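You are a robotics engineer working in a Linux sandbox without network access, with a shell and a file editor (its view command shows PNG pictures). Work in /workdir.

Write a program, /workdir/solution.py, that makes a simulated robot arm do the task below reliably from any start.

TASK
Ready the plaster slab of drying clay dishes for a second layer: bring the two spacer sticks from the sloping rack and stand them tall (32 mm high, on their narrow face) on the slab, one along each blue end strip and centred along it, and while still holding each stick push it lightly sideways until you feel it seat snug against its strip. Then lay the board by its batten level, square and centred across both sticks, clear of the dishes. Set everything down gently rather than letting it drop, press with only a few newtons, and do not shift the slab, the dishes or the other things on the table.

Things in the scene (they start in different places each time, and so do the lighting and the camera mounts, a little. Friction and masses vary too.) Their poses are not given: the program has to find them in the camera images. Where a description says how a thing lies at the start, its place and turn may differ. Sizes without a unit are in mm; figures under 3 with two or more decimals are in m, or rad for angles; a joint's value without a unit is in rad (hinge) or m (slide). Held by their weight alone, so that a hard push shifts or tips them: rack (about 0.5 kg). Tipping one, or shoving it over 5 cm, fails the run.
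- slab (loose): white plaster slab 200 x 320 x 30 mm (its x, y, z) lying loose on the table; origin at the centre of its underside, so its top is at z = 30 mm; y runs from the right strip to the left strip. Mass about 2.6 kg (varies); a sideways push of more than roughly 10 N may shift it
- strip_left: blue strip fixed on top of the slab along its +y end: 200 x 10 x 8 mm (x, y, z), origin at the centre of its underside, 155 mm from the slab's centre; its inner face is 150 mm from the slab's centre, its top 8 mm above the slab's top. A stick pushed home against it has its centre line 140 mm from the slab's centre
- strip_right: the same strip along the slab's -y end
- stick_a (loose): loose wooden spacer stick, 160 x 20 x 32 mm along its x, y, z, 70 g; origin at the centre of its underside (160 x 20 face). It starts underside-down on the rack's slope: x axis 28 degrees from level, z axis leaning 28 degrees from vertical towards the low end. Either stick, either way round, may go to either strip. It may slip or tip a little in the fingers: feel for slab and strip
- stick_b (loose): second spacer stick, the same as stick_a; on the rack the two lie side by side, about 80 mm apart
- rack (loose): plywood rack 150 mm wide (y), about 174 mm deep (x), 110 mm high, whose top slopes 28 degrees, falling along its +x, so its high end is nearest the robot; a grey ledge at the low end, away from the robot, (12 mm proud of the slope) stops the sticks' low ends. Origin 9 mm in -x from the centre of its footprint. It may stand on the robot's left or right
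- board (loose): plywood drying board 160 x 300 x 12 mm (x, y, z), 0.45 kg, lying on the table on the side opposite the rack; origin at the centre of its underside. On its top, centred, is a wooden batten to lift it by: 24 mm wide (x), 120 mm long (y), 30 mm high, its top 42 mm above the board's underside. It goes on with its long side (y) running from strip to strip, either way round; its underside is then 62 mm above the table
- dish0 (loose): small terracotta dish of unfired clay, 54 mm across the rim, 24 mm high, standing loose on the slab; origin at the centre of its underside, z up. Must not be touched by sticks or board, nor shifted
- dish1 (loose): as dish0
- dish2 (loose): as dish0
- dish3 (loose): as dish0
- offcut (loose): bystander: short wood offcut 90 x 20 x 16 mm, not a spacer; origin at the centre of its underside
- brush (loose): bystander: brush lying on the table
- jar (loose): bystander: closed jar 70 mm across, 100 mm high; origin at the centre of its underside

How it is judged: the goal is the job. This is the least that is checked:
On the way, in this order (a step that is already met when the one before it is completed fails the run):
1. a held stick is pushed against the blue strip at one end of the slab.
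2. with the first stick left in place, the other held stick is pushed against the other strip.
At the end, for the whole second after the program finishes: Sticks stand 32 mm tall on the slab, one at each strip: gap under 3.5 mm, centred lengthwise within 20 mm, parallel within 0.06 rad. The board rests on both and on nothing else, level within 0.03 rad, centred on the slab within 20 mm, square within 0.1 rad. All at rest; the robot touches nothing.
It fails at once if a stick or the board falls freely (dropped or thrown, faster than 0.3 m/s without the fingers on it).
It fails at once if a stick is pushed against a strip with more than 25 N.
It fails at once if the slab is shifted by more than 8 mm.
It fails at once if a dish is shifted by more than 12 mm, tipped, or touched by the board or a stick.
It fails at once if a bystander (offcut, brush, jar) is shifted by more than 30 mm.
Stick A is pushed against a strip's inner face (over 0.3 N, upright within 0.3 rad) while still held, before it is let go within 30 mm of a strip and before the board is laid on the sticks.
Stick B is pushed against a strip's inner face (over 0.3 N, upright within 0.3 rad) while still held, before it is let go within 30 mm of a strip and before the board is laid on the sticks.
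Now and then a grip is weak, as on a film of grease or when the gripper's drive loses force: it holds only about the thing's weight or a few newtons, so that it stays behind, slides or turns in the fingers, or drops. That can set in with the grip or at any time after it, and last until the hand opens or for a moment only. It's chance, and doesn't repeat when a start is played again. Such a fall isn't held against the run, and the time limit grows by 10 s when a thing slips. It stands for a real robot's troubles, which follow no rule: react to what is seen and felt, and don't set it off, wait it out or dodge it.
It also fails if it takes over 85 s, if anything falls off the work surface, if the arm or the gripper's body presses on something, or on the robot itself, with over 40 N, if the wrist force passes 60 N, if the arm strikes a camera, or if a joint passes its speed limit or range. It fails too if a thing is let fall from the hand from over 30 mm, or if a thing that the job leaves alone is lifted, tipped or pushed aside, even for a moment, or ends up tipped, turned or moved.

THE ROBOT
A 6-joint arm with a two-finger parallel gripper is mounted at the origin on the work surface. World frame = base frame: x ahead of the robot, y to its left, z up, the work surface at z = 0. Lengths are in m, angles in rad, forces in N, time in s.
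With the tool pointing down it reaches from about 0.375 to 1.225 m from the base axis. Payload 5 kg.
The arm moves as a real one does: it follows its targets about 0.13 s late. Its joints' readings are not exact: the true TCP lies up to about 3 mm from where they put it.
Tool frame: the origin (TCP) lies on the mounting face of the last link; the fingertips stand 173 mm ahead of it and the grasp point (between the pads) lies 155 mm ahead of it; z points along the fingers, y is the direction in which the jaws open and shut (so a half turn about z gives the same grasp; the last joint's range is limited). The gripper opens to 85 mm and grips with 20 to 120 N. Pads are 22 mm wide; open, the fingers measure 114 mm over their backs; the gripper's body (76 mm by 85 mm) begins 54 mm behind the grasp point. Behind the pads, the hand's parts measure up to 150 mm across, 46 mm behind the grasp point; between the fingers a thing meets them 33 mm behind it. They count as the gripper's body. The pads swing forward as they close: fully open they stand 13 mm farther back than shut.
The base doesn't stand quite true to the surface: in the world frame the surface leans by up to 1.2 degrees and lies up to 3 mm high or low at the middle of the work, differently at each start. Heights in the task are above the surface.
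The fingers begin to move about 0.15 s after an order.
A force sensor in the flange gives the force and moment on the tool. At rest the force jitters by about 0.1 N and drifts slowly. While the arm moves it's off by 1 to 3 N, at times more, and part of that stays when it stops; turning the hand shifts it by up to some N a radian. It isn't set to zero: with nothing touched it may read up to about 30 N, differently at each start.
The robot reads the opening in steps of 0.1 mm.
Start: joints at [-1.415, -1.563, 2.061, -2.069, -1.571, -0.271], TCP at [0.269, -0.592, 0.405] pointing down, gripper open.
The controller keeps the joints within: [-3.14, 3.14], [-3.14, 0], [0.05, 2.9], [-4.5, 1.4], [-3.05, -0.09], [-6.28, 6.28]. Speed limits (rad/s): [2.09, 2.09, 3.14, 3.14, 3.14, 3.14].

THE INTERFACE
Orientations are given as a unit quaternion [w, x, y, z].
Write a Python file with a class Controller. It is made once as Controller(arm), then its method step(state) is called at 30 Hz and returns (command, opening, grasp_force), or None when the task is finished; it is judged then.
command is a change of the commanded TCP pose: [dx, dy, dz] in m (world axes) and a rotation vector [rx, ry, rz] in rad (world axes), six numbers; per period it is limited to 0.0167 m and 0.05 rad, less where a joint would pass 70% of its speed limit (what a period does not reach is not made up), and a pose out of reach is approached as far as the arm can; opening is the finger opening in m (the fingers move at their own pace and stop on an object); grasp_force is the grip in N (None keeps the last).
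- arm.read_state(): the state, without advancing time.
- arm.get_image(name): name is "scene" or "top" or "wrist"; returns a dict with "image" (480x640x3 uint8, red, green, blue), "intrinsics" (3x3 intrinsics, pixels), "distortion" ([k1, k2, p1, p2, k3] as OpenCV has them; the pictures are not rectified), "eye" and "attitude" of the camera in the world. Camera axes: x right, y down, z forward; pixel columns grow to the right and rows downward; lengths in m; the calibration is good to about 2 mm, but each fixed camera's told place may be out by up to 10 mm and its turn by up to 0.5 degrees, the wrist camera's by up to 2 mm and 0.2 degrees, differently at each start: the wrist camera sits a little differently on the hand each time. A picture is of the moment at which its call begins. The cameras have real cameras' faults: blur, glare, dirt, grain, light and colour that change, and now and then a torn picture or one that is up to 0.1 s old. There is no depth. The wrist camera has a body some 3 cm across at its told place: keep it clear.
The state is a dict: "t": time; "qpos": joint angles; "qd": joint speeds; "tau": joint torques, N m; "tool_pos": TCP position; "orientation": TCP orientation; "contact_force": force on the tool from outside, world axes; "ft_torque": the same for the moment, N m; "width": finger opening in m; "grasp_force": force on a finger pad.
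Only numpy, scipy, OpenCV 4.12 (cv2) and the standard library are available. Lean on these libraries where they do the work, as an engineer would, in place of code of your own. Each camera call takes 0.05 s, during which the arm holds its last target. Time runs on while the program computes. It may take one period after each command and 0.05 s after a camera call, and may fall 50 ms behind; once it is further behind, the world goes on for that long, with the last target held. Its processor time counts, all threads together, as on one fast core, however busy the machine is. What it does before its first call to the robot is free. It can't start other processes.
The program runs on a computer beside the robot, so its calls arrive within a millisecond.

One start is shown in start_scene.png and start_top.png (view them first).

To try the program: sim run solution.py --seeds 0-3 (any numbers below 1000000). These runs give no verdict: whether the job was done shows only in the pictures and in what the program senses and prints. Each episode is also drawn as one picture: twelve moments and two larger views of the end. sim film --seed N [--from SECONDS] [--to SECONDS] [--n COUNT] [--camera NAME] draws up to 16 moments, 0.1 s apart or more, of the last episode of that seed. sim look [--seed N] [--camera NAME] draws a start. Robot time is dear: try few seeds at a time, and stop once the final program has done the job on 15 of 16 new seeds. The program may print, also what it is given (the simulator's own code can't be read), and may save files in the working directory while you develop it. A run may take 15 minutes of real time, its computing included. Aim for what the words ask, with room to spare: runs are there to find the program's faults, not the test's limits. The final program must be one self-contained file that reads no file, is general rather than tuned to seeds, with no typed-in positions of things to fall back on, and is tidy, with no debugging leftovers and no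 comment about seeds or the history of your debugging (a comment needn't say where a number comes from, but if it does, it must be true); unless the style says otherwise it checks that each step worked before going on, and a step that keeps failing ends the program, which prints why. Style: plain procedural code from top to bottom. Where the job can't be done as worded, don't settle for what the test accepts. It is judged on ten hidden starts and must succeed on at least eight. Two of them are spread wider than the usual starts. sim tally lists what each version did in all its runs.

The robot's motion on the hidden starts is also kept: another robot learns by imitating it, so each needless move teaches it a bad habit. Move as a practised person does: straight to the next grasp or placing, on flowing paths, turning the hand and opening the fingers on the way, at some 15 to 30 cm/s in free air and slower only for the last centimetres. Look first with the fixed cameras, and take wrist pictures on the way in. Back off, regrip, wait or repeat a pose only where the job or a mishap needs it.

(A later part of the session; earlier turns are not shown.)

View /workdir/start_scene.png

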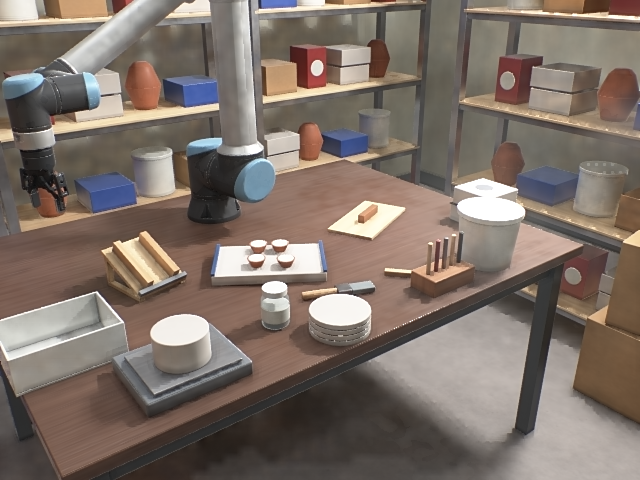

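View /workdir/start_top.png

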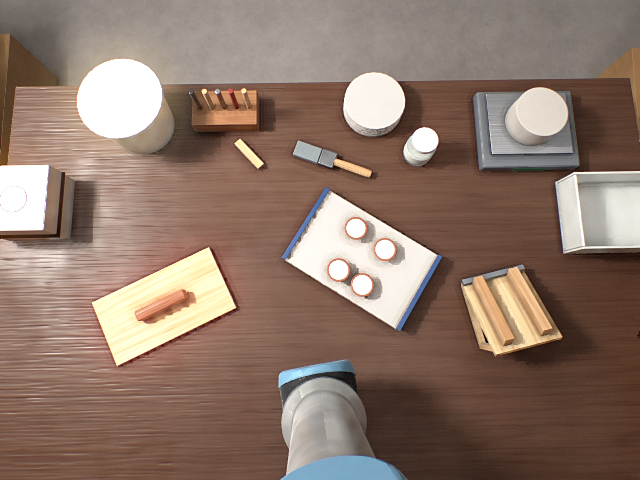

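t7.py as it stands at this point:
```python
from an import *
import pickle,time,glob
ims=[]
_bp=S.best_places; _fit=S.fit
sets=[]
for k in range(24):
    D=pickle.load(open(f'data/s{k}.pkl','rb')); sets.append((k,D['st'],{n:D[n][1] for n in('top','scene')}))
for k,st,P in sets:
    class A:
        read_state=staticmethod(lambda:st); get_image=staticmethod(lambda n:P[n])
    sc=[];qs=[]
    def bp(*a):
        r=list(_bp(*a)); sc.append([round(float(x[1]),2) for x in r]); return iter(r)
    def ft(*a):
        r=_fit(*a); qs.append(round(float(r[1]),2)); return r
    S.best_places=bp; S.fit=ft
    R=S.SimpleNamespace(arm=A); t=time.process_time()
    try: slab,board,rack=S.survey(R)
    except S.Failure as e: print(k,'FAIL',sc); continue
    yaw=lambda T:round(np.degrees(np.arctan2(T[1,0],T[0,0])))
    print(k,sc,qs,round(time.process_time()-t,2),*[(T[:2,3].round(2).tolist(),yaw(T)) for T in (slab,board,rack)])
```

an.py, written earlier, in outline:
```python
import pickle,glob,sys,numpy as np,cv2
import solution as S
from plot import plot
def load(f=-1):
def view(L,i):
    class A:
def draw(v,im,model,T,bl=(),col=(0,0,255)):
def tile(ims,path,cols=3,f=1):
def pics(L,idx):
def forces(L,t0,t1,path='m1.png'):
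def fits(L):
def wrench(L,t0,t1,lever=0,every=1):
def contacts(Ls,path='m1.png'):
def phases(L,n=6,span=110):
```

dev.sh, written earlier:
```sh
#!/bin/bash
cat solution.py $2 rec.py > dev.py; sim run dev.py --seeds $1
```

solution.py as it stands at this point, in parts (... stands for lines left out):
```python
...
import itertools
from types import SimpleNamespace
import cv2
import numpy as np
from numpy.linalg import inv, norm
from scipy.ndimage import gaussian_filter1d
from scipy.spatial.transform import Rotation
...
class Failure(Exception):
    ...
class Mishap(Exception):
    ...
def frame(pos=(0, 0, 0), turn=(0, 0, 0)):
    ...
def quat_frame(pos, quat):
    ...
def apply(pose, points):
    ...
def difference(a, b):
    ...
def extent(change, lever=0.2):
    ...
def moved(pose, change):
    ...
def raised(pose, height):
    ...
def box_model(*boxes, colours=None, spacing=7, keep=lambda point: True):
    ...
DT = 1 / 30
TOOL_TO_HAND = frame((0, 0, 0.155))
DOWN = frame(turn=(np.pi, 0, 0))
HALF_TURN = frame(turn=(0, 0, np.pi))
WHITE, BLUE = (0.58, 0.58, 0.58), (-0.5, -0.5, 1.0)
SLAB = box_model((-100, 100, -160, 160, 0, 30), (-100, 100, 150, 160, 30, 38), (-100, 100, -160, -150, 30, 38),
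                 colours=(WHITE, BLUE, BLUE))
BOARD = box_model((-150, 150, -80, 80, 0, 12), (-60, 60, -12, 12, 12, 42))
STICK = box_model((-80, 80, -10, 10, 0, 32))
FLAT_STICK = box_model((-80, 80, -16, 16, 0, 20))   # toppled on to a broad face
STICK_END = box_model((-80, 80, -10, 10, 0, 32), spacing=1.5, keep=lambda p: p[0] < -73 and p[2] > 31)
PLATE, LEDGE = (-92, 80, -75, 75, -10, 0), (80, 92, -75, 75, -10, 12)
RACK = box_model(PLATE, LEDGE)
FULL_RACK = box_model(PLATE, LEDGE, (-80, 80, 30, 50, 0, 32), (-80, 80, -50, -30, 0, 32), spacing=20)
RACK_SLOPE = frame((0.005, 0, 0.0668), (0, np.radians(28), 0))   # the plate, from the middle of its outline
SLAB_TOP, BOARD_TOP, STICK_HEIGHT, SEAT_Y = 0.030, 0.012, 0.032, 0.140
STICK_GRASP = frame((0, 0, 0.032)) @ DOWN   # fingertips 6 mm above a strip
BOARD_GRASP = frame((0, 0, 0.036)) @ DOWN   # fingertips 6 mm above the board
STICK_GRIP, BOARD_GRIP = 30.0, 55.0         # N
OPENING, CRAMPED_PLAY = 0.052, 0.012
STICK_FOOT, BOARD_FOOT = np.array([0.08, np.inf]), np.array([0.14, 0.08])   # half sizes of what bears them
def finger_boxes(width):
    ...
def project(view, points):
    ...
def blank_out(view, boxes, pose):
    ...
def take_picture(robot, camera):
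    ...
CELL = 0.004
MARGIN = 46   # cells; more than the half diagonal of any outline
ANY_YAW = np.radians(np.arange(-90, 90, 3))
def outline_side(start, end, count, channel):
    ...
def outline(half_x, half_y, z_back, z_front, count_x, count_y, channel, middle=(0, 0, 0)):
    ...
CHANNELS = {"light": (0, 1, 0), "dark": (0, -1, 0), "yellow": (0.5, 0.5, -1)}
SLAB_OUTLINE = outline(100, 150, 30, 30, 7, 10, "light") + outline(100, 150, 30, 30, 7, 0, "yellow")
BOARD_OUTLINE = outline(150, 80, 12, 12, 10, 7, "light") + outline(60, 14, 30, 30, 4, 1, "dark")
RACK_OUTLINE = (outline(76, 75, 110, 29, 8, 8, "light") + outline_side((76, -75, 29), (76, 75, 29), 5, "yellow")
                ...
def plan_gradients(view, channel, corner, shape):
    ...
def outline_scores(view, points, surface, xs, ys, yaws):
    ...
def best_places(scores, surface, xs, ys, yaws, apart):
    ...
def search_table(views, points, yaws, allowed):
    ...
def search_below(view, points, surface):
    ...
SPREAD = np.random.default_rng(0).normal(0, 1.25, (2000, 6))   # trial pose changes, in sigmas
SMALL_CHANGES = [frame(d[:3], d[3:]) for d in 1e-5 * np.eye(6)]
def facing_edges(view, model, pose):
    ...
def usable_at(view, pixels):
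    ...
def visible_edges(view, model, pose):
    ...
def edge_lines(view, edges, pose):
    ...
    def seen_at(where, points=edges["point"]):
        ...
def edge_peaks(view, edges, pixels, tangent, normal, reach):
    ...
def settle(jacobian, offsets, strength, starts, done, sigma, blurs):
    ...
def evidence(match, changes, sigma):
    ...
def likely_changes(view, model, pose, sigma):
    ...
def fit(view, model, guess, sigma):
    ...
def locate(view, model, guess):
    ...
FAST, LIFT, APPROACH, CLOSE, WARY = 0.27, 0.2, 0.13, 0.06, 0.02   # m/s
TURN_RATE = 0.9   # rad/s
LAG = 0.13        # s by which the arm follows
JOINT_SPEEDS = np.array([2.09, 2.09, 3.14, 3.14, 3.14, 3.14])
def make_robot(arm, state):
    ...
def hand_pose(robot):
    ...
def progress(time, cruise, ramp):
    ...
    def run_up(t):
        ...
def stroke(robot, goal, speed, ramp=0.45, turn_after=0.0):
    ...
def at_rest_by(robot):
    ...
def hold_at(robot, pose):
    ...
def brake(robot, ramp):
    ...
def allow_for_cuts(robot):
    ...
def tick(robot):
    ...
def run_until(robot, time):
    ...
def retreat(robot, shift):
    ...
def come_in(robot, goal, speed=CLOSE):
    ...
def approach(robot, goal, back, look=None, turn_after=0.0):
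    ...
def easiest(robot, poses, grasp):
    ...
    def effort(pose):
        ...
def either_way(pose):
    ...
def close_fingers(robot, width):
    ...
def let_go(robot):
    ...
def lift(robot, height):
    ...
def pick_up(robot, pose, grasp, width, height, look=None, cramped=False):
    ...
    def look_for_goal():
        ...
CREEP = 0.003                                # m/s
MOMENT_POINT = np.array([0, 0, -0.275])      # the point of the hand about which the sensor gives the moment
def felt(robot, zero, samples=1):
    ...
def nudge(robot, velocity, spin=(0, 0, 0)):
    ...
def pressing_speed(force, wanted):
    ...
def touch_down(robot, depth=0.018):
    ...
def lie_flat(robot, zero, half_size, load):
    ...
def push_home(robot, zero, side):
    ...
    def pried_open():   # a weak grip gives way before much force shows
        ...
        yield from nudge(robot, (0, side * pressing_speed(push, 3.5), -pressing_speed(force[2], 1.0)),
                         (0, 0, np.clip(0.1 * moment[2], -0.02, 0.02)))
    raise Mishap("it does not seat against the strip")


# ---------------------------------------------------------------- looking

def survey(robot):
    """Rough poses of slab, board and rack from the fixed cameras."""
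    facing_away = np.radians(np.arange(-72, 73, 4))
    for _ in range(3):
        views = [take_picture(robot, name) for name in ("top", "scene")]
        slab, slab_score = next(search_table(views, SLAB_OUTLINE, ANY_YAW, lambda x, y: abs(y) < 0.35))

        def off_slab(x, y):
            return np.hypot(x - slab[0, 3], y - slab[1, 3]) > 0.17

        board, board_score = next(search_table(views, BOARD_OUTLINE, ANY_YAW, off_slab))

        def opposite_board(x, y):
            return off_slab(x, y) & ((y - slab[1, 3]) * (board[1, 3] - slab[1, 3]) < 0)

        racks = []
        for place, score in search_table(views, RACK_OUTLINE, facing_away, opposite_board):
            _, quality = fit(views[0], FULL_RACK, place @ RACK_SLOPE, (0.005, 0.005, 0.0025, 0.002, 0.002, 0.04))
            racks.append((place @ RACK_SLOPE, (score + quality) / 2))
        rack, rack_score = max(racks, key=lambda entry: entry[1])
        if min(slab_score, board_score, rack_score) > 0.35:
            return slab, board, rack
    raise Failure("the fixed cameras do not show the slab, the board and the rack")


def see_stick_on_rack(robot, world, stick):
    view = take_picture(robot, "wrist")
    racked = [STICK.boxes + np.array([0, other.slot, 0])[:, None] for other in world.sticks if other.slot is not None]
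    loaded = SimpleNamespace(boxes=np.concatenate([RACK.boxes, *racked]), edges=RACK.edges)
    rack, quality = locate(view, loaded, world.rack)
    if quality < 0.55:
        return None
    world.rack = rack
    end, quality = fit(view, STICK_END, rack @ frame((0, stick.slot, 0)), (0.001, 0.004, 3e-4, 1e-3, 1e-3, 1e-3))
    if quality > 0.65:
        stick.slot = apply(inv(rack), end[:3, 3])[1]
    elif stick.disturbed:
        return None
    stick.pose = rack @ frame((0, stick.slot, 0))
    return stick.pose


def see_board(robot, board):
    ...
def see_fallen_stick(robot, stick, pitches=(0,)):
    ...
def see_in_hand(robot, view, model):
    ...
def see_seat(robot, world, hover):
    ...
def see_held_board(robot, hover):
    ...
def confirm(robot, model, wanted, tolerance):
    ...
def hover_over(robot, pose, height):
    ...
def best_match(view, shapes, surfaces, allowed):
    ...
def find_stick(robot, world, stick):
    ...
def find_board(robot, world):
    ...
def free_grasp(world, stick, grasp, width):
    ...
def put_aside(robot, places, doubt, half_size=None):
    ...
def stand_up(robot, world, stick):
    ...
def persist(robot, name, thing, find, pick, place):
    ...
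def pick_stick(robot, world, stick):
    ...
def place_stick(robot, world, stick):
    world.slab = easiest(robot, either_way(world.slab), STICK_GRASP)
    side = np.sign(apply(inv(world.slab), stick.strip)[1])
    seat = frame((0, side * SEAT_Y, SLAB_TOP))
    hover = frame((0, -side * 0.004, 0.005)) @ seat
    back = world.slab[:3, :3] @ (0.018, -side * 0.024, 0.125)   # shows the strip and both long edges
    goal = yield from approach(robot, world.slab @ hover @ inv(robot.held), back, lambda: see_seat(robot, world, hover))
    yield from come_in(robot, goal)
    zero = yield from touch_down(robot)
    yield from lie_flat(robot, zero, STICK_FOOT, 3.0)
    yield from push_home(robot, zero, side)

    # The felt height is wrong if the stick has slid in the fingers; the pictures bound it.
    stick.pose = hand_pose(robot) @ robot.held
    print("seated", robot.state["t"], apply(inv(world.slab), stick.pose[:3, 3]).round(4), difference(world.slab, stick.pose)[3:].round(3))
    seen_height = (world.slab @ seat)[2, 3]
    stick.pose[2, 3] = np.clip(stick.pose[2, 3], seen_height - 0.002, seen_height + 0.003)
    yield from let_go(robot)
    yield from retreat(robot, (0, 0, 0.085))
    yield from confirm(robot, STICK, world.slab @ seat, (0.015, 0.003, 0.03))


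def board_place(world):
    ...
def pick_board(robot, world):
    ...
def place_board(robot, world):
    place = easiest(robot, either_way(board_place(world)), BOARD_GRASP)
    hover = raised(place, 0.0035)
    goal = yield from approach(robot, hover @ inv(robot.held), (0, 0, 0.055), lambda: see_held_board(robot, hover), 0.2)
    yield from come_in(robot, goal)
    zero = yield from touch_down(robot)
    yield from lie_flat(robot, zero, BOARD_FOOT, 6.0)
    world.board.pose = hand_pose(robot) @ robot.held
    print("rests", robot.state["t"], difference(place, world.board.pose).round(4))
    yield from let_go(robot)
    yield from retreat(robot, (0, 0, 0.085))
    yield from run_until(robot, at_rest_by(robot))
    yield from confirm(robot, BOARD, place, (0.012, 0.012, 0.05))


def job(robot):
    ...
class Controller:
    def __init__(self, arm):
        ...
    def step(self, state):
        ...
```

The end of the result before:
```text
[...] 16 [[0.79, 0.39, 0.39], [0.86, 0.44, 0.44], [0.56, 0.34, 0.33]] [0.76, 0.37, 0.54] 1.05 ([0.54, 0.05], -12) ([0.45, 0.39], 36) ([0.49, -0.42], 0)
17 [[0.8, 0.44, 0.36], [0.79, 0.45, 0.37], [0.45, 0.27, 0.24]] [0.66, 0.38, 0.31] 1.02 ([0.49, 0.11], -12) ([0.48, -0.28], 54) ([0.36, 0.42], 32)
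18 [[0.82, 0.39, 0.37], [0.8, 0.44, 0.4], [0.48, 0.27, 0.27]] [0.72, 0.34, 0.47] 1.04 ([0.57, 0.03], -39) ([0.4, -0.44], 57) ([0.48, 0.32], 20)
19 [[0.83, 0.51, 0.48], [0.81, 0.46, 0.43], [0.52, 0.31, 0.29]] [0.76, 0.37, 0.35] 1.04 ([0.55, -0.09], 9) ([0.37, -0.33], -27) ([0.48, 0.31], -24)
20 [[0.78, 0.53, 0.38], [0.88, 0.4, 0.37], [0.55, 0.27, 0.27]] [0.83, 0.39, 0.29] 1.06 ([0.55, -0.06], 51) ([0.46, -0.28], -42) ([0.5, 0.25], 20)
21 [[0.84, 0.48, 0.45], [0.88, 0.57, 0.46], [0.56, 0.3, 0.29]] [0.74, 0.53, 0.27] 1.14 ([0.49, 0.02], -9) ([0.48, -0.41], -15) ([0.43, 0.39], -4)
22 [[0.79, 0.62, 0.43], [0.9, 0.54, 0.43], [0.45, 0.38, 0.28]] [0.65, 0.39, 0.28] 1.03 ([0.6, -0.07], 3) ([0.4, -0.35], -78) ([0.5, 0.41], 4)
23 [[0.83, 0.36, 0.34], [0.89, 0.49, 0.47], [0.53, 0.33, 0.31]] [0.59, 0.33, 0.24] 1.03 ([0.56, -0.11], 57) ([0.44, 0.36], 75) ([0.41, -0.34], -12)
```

```bash
cd /workdir && python3 - <<'E'
s=open('solution.py').read()
a=s.index('def survey'); b=s.index('def see_stick_on_rack')
s=s[:a]+'''def find_on_table(views, points, yaws, allowed, model, offset=np.eye(4)):
    """The outline's best place and its score.  Close rivals are told apart by fitting the model."""
    def quality(place):
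        return fit(views[0], model, place @ offset, (0.005, 0.005, 0.0025, 0.002, 0.002, 0.04))[1]

    places = list(search_table(views, points, yaws, allowed))
    rivals = [(place, score) for place, score in places if score >= 0.7 * places[0][1]]
    place, score = max(rivals, key=lambda rival: rival[1] + quality(rival[0])) if len(rivals) > 1 else places[0]
    return place @ offset, score


def survey(robot):
    """Rough poses of slab, board and rack from the fixed cameras."""
    def off_slab(x, y):
        return np.hypot(x - slab[0, 3], y - slab[1, 3]) > 0.17

    def opposite_board(x, y):
        return off_slab(x, y) & ((y - slab[1, 3]) * (board[1, 3] - slab[1, 3]) < 0)

    facing_away = np.radians(np.arange(-72, 73, 4))
    for _ in range(3):
        views = [take_picture(robot, name) for name in ("top", "scene")]
        slab, slab_score = find_on_table(views, SLAB_OUTLINE, ANY_YAW, lambda x, y: abs(y) < 0.35, SLAB)
        board, board_score = find_on_table(views, BOARD_OUTLINE, ANY_YAW, off_slab, BOARD)
        rack, rack_score = find_on_table(views, RACK_OUTLINE, facing_away, opposite_board, FULL_RACK, RACK_SLOPE)
        if min(slab_score, board_score, rack_score) > 0.3:
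            return slab, board, rack
    raise Failure("the fixed cameras do not show the slab, the board and the rack")


'''+s[b:]
s=''.join(l for l in s.splitlines(True) if 'print("seated"' not in l and 'print("rests"' not in l)
open('solution.py','w').write(s)
E
python3 t7.py | cut -c1-200; awk 'length>120{print FILENAME": "FNR}' solution.py; python3 -m pyflakes solution.py 2>&1 | head
```

```text
0 [[0.7, 0.58, 0.49], [0.7, 0.49, 0.44], [0.63, 0.32, 0.31]] [0.94, 0.47, 0.92, 0.48] 1.48 ([0.54, -0.09], 15) ([0.58, 0.33], -3) ([0.45, -0.45], -4)
1 [[0.82, 0.49, 0.37], [0.75, 0.46, 0.39], [0.58, 0.33, 0.29]] [] 0.72 ([0.56, -0.03], -33) ([0.57, 0.42], 27) ([0.38, -0.41], -8)
2 [[0.87, 0.51, 0.49], [0.87, 0.48, 0.47], [0.66, 0.36, 0.29]] [] 0.76 ([0.47, -0.06], -9) ([0.56, 0.3], -63) ([0.56, -0.34], 4)
3 [[0.84, 0.41, 0.4], [0.87, 0.54, 0.46], [0.66, 0.33, 0.3]] [] 0.7 ([0.52, -0.01], 36) ([0.52, 0.41], -6) ([0.4, -0.35], -32)
4 [[0.92, 0.47, 0.4], [0.89, 0.42, 0.41], [0.59, 0.3, 0.29]] [] 0.67 ([0.53, 0.07], 42) ([0.39, -0.31], 57) ([0.44, 0.47], 0)
5 [[0.84, 0.45, 0.45], [0.89, 0.57, 0.48], [0.61, 0.31, 0.29]] [] 0.64 ([0.57, 0.0], -9) ([0.45, 0.33], -12) ([0.51, -0.3], -12)
6 [[0.86, 0.48, 0.41], [0.75, 0.36, 0.34], [0.67, 0.31, 0.3]] [] 0.63 ([0.52, -0.08], -27) ([0.49, 0.42], 60) ([0.46, -0.46], 16)
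7 [[0.85, 0.52, 0.39], [0.83, 0.39, 0.36], [0.45, 0.24, 0.23]] [] 0.66 ([0.55, 0.02], -36) ([0.52, -0.36], 48) ([0.42, 0.32], 12)
8 [[0.74, 0.4, 0.36], [0.77, 0.4, 0.35], [0.68, 0.42, 0.31]] [] 0.65 ([0.5, 0.01], 30) ([0.48, -0.4], 42) ([0.45, 0.4], -16)
9 [[0.76, 0.4, 0.38], [0.85, 0.51, 0.48], [0.49, 0.26, 0.25]] [] 0.69 ([0.62, -0.08], 0) ([0.44, -0.37], -12) ([0.46, 0.46], 20)
10 [[0.81, 0.38, 0.36], [0.86, 0.43, 0.43], [0.62, 0.35, 0.29]] [] 0.68 ([0.62, 0.0], -21) ([0.54, 0.39], -24) ([0.56, -0.3], 16)
11 [[0.67, 0.5, 0.38], [0.81, 0.47, 0.37], [0.44, 0.28, 0.25]] [0.81, 0.48] 1.07 ([0.51, 0.04], 3) ([0.52, -0.29], 18) ([0.47, 0.33], -20)
12 [[0.77, 0.41, 0.38], [0.76, 0.43, 0.42], [0.6, 0.33, 0.32]] [] 0.67 ([0.62, 0.03], -24) ([0.52, 0.4], -24) ([0.56, -0.26], -20)
13 [[0.86, 0.45, 0.4], [0.87, 0.5, 0.44], [0.56, 0.34, 0.29]] [] 0.68 ([0.59, 0.01], -6) ([0.44, 0.37], -6) ([0.53, -0.32], -24)
14 [[0.87, 0.44, 0.4], [0.85, 0.47, 0.46], [0.52, 0.25, 0.23]] [] 0.73 ([0.55, 0.02], -3) ([0.44, -0.38], 15) ([0.56, 0.32], 16)
15 [[0.89, 0.41, 0.38], [0.82, 0.55, 0.4], [0.51, 0.31, 0.28]] [] 0.75 ([0.55, -0.13], 51) ([0.37, -0.37], 0) ([0.45, 0.45], 0)
16 [[0.79, 0.39, 0.39], [0.86, 0.44, 0.44], [0.56, 0.34, 0.33]] [] 0.71 ([0.54, 0.05], -12) ([0.45, 0.39], 36) ([0.49, -0.42], 0)
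17 [[0.8, 0.44, 0.36], [0.79, 0.45, 0.37], [0.45, 0.27, 0.24]] [] 0.75 ([0.49, 0.11], -12) ([0.48, -0.28], 54) ([0.36, 0.42], 32)
18 [[0.82, 0.39, 0.37], [0.8, 0.44, 0.4], [0.48, 0.27, 0.27]] [] 0.71 ([0.57, 0.03], -39) ([0.4, -0.44], 57) ([0.48, 0.32], 20)
19 [[0.83, 0.51, 0.48], [0.81, 0.46, 0.43], [0.52, 0.31, 0.29]] [] 0.6 ([0.55, -0.09], 9) ([0.37, -0.33], -27) ([0.48, 0.31], -24)
20 [[0.78, 0.53, 0.38], [0.88, 0.4, 0.37], [0.55, 0.27, 0.27]] [] 0.66 ([0.55, -0.06], 51) ([0.46, -0.28], -42) ([0.5, 0.25], 20)
21 [[0.84, 0.48, 0.45], [0.88, 0.57, 0.46], [0.56, 0.3, 0.29]] [] 0.61 ([0.49, 0.02], -9) ([0.48, -0.41], -15) ([0.43, 0.39], -4)
22 [[0.79, 0.62, 0.43], [0.9, 0.54, 0.43], [0.45, 0.38, 0.28]] [0.93, 0.42, 0.65, 0.39] 1.02 ([0.6, -0.07], 3) ([0.4, -0.35], -78) ([0.5, 0.41], 4)
23 [[0.83, 0.36, 0.34], [0.89, 0.49, 0.47], [0.53, 0.33, 0.31]] [] 0.91 ([0.56, -0.11], 57) ([0.44, 0.36], 75) ([0.41, -0.34], -12)
```

```bash
cd /workdir && sim run solution.py --seeds 100-103
```

```text
seed 100: ran (40.56 s, 0.66 s of it while the program computed)
  peaks (forces smoothed over 0.04 s; joint_speed as a share of its limit): {'wrist_N': 9.43, 'joint_speed': 0.31}
  printed:
    Done at 39.2 s
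seed 101: ran (39.86 s, 0.64 s of it while the program computed)
  peaks (forces smoothed over 0.04 s; joint_speed as a share of its limit): {'wrist_N': 19.14, 'joint_speed': 0.36}
  printed:
    5.4 s: the grip went weak; gripping again
    Done at 38.5 s
seed 102: ran (36.06 s, 0.61 s of it while the program computed)
  peaks (forces smoothed over 0.04 s; joint_speed as a share of its limit): {'wrist_N': 6.14, 'joint_speed': 0.28}
  printed:
    Done at 34.7 s
seed 103: ran (38.78 s, 0.63 s of it while the program computed)
  peaks (forces smoothed over 0.04 s; joint_speed as a share of its limit): {'wrist_N': 6.86, 'joint_speed': 0.33}
  printed:
    Done at 37.4 s
seed 100 drawn, picture: /workdir/pics/film_51_100.png
seed 101 drawn, picture: /workdir/pics/film_51_101.png
seed 102 drawn, picture: /workdir/pics/film_51_102.png
seed 103 drawn, picture: /workdir/pics/film_51_103.png
4 run
```

View /workdir/pics/film_51_101.png

```bash
cd /workdir && sim film --seed 101 --from 4.6 --to 7.6 --n 16 --camera wrist; cat > ends.py <<'E'
import sys,cv2,numpy as np
ims=[]
for f in sys.argv[1:]:
    im=cv2.imread(f); ims.append(np.hstack([cv2.resize(im[450:675,900:1200],(600,450)),im[675:]]))
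cv2.imwrite('m2.png',np.vstack(ims))
E
python3 ends.py pics/film_51_10[0-3].png
```

View /workdir/m2.png

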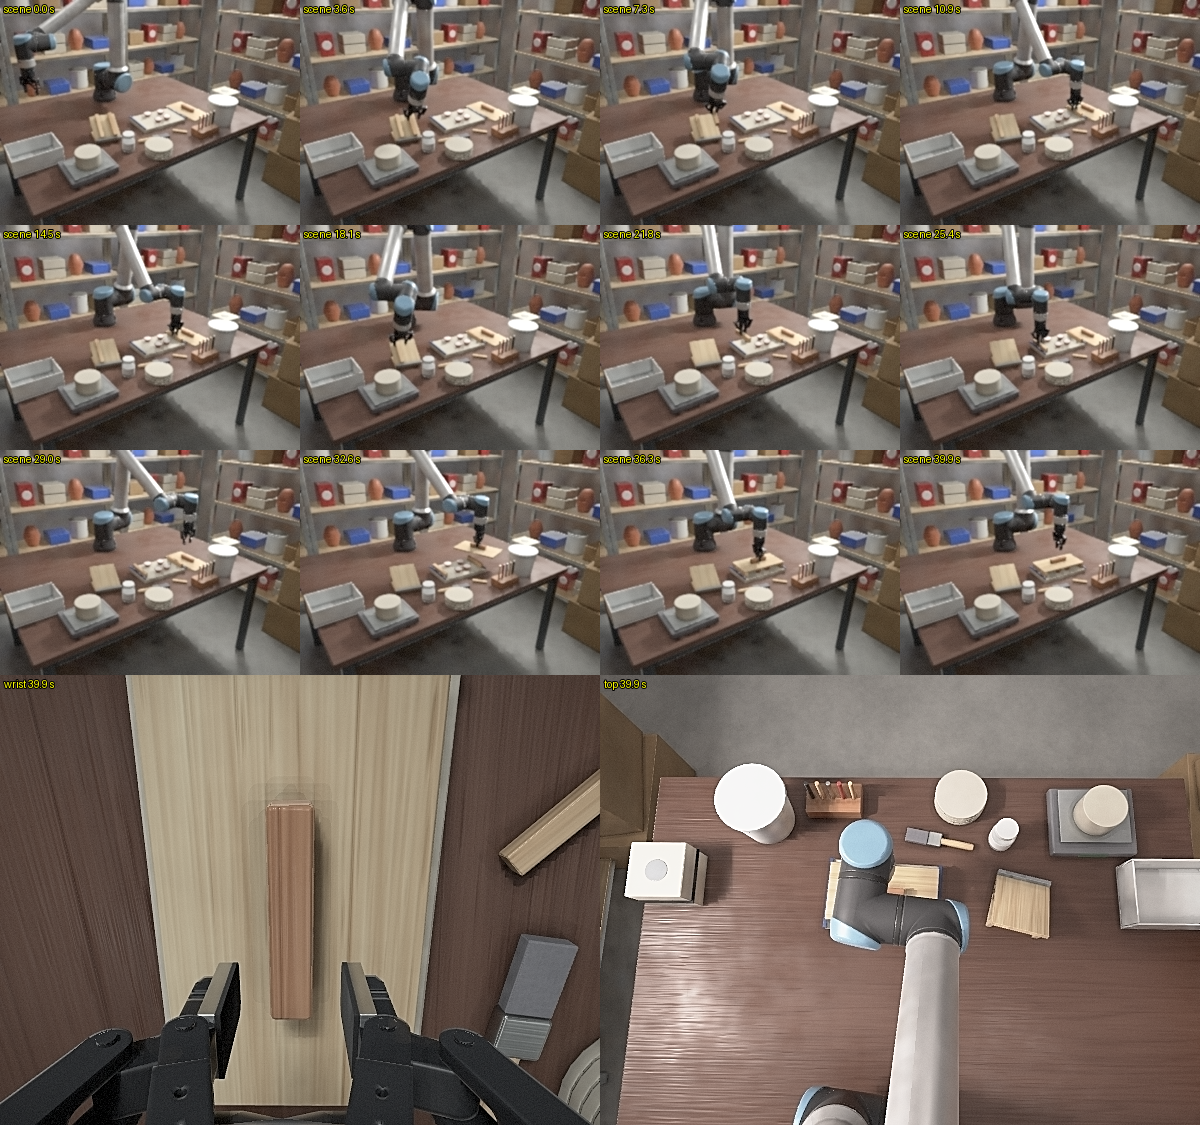

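```text
picture: /workdir/pics/part_6_101.png
```

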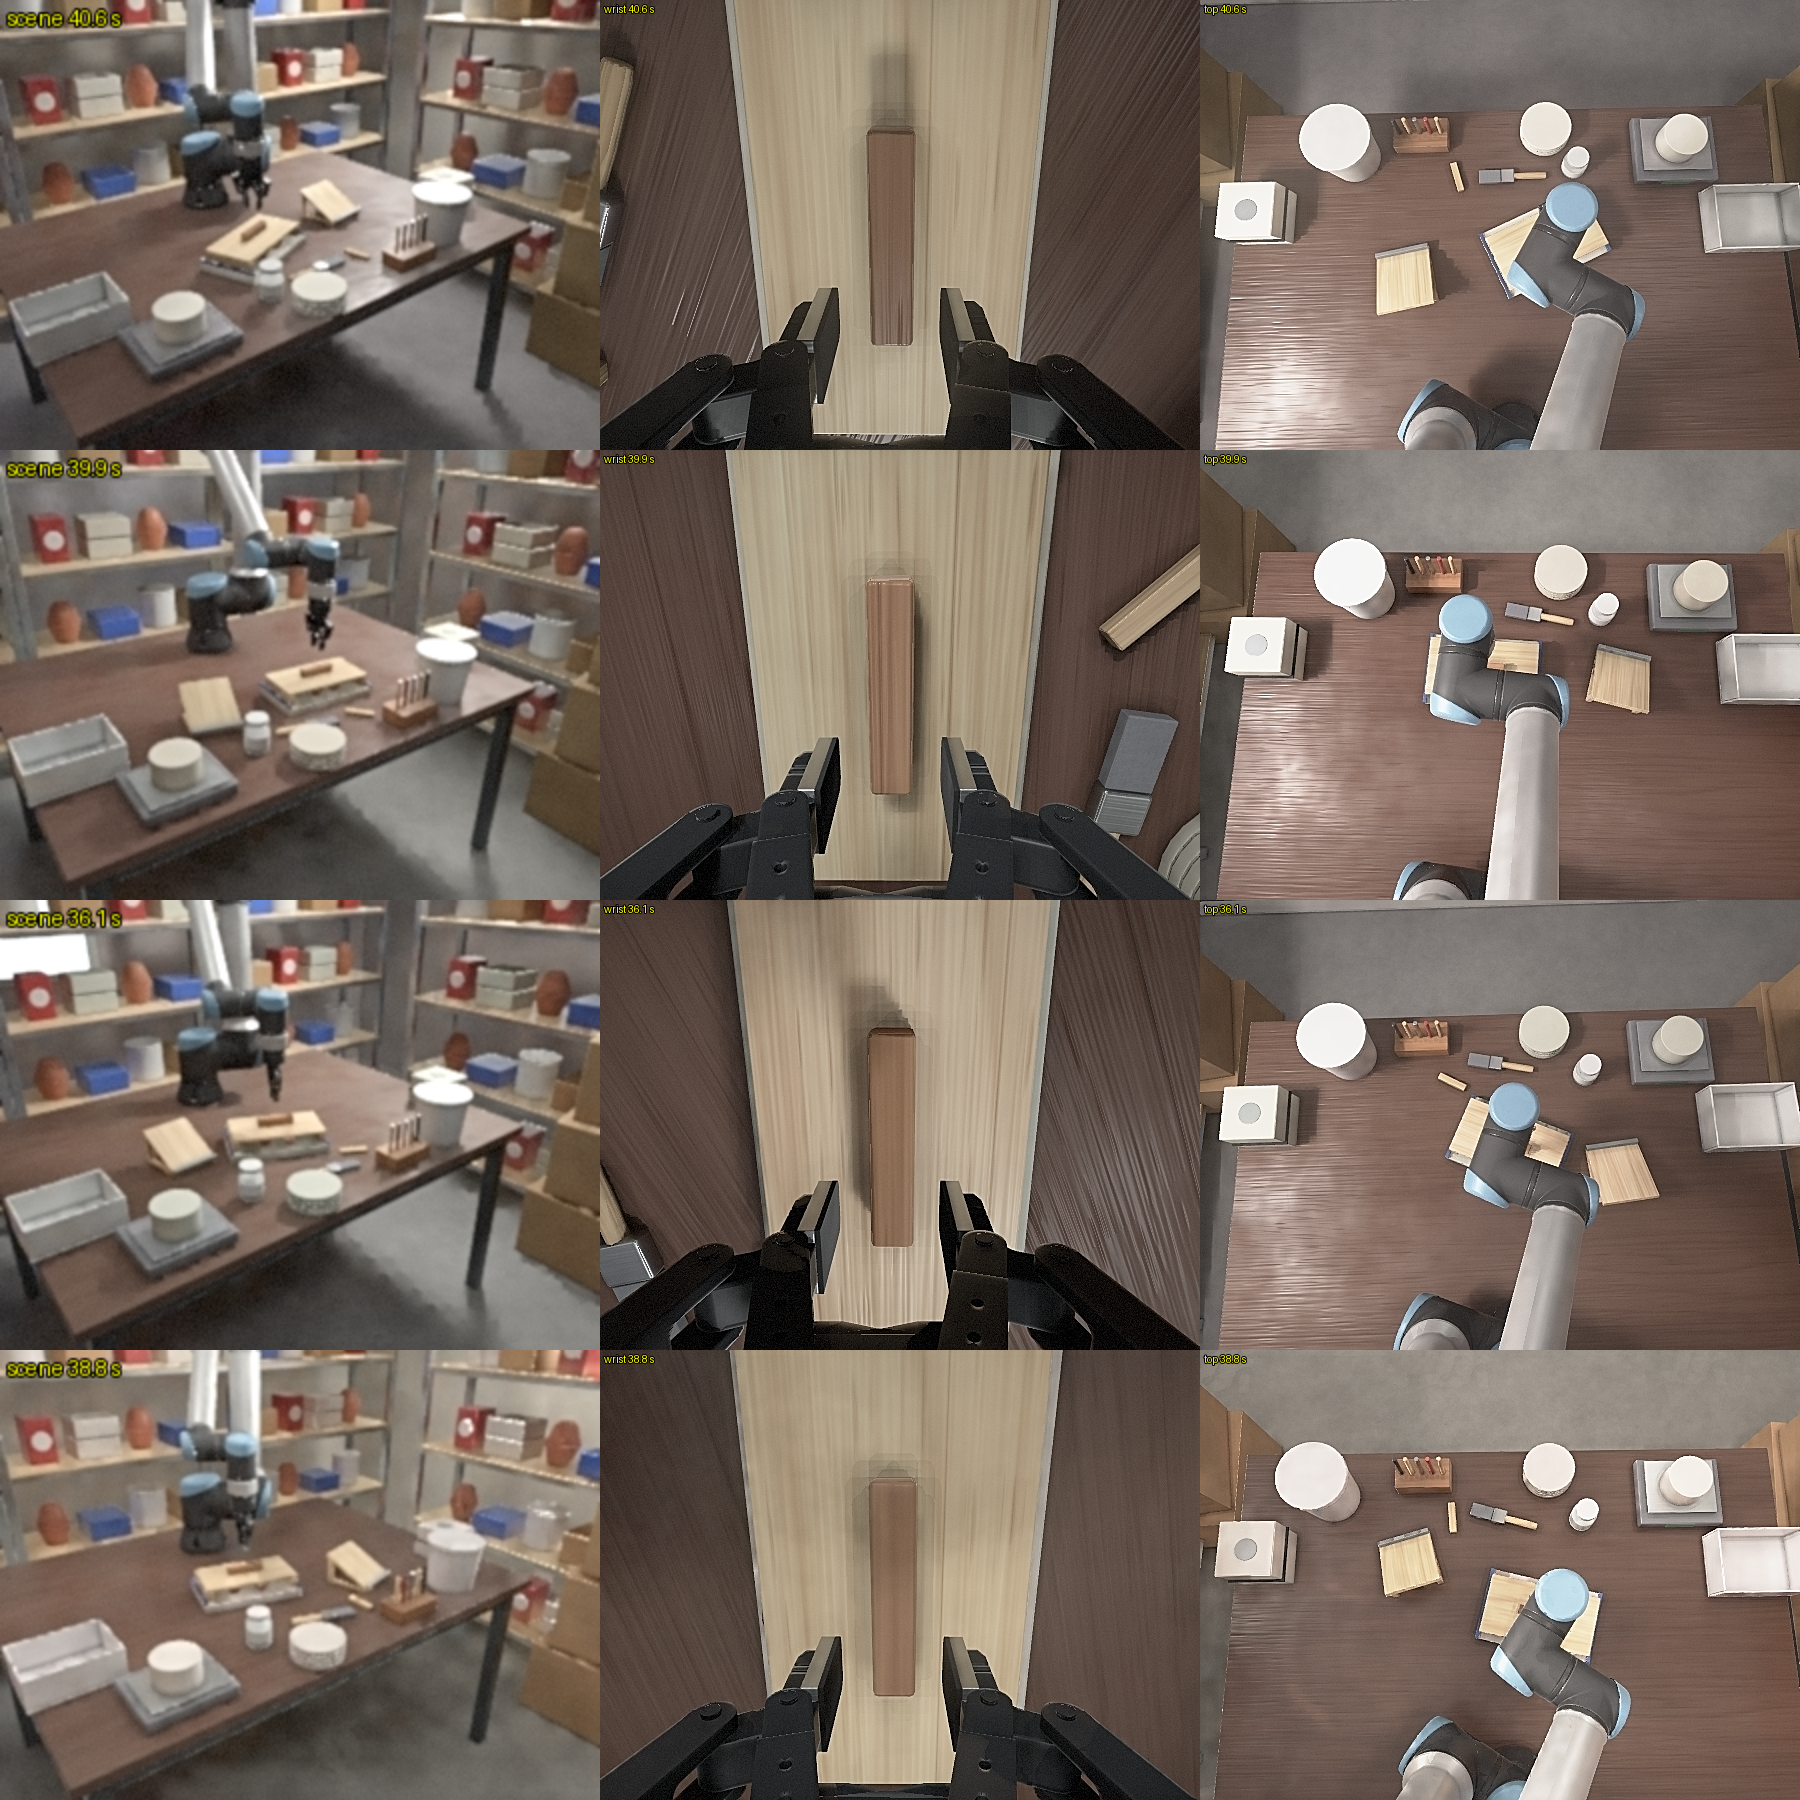

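View /workdir/pics/part_6_101.png

```bash
cd /workdir && ./dev.sh 101 && python3 - <<'E'
from an import *
L=load(-1); forces(L,0,90)
E
```

View /workdir/m1.png

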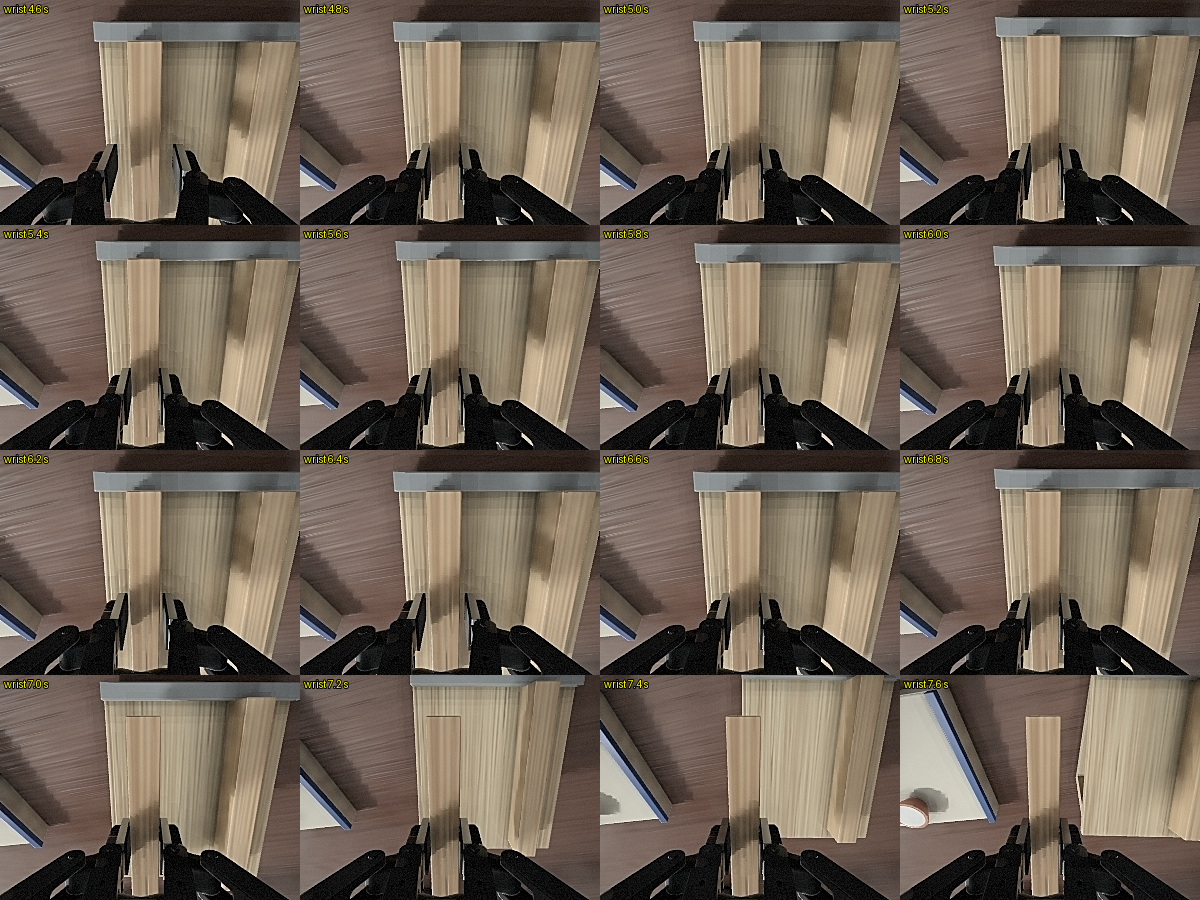

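```text
seed 101: ran (37.4 s, 0.65 s of it while the program computed)
  peaks (forces smoothed over 0.04 s; joint_speed as a share of its limit): {'wrist_N': 8.77, 'joint_speed': 0.36}
  printed:
    log /workdir/logs/run_1799217416.2043.pkl
    Done at 36.0 s
seed 101 drawn, picture: /workdir/pics/film_52_101.png
1 run
```

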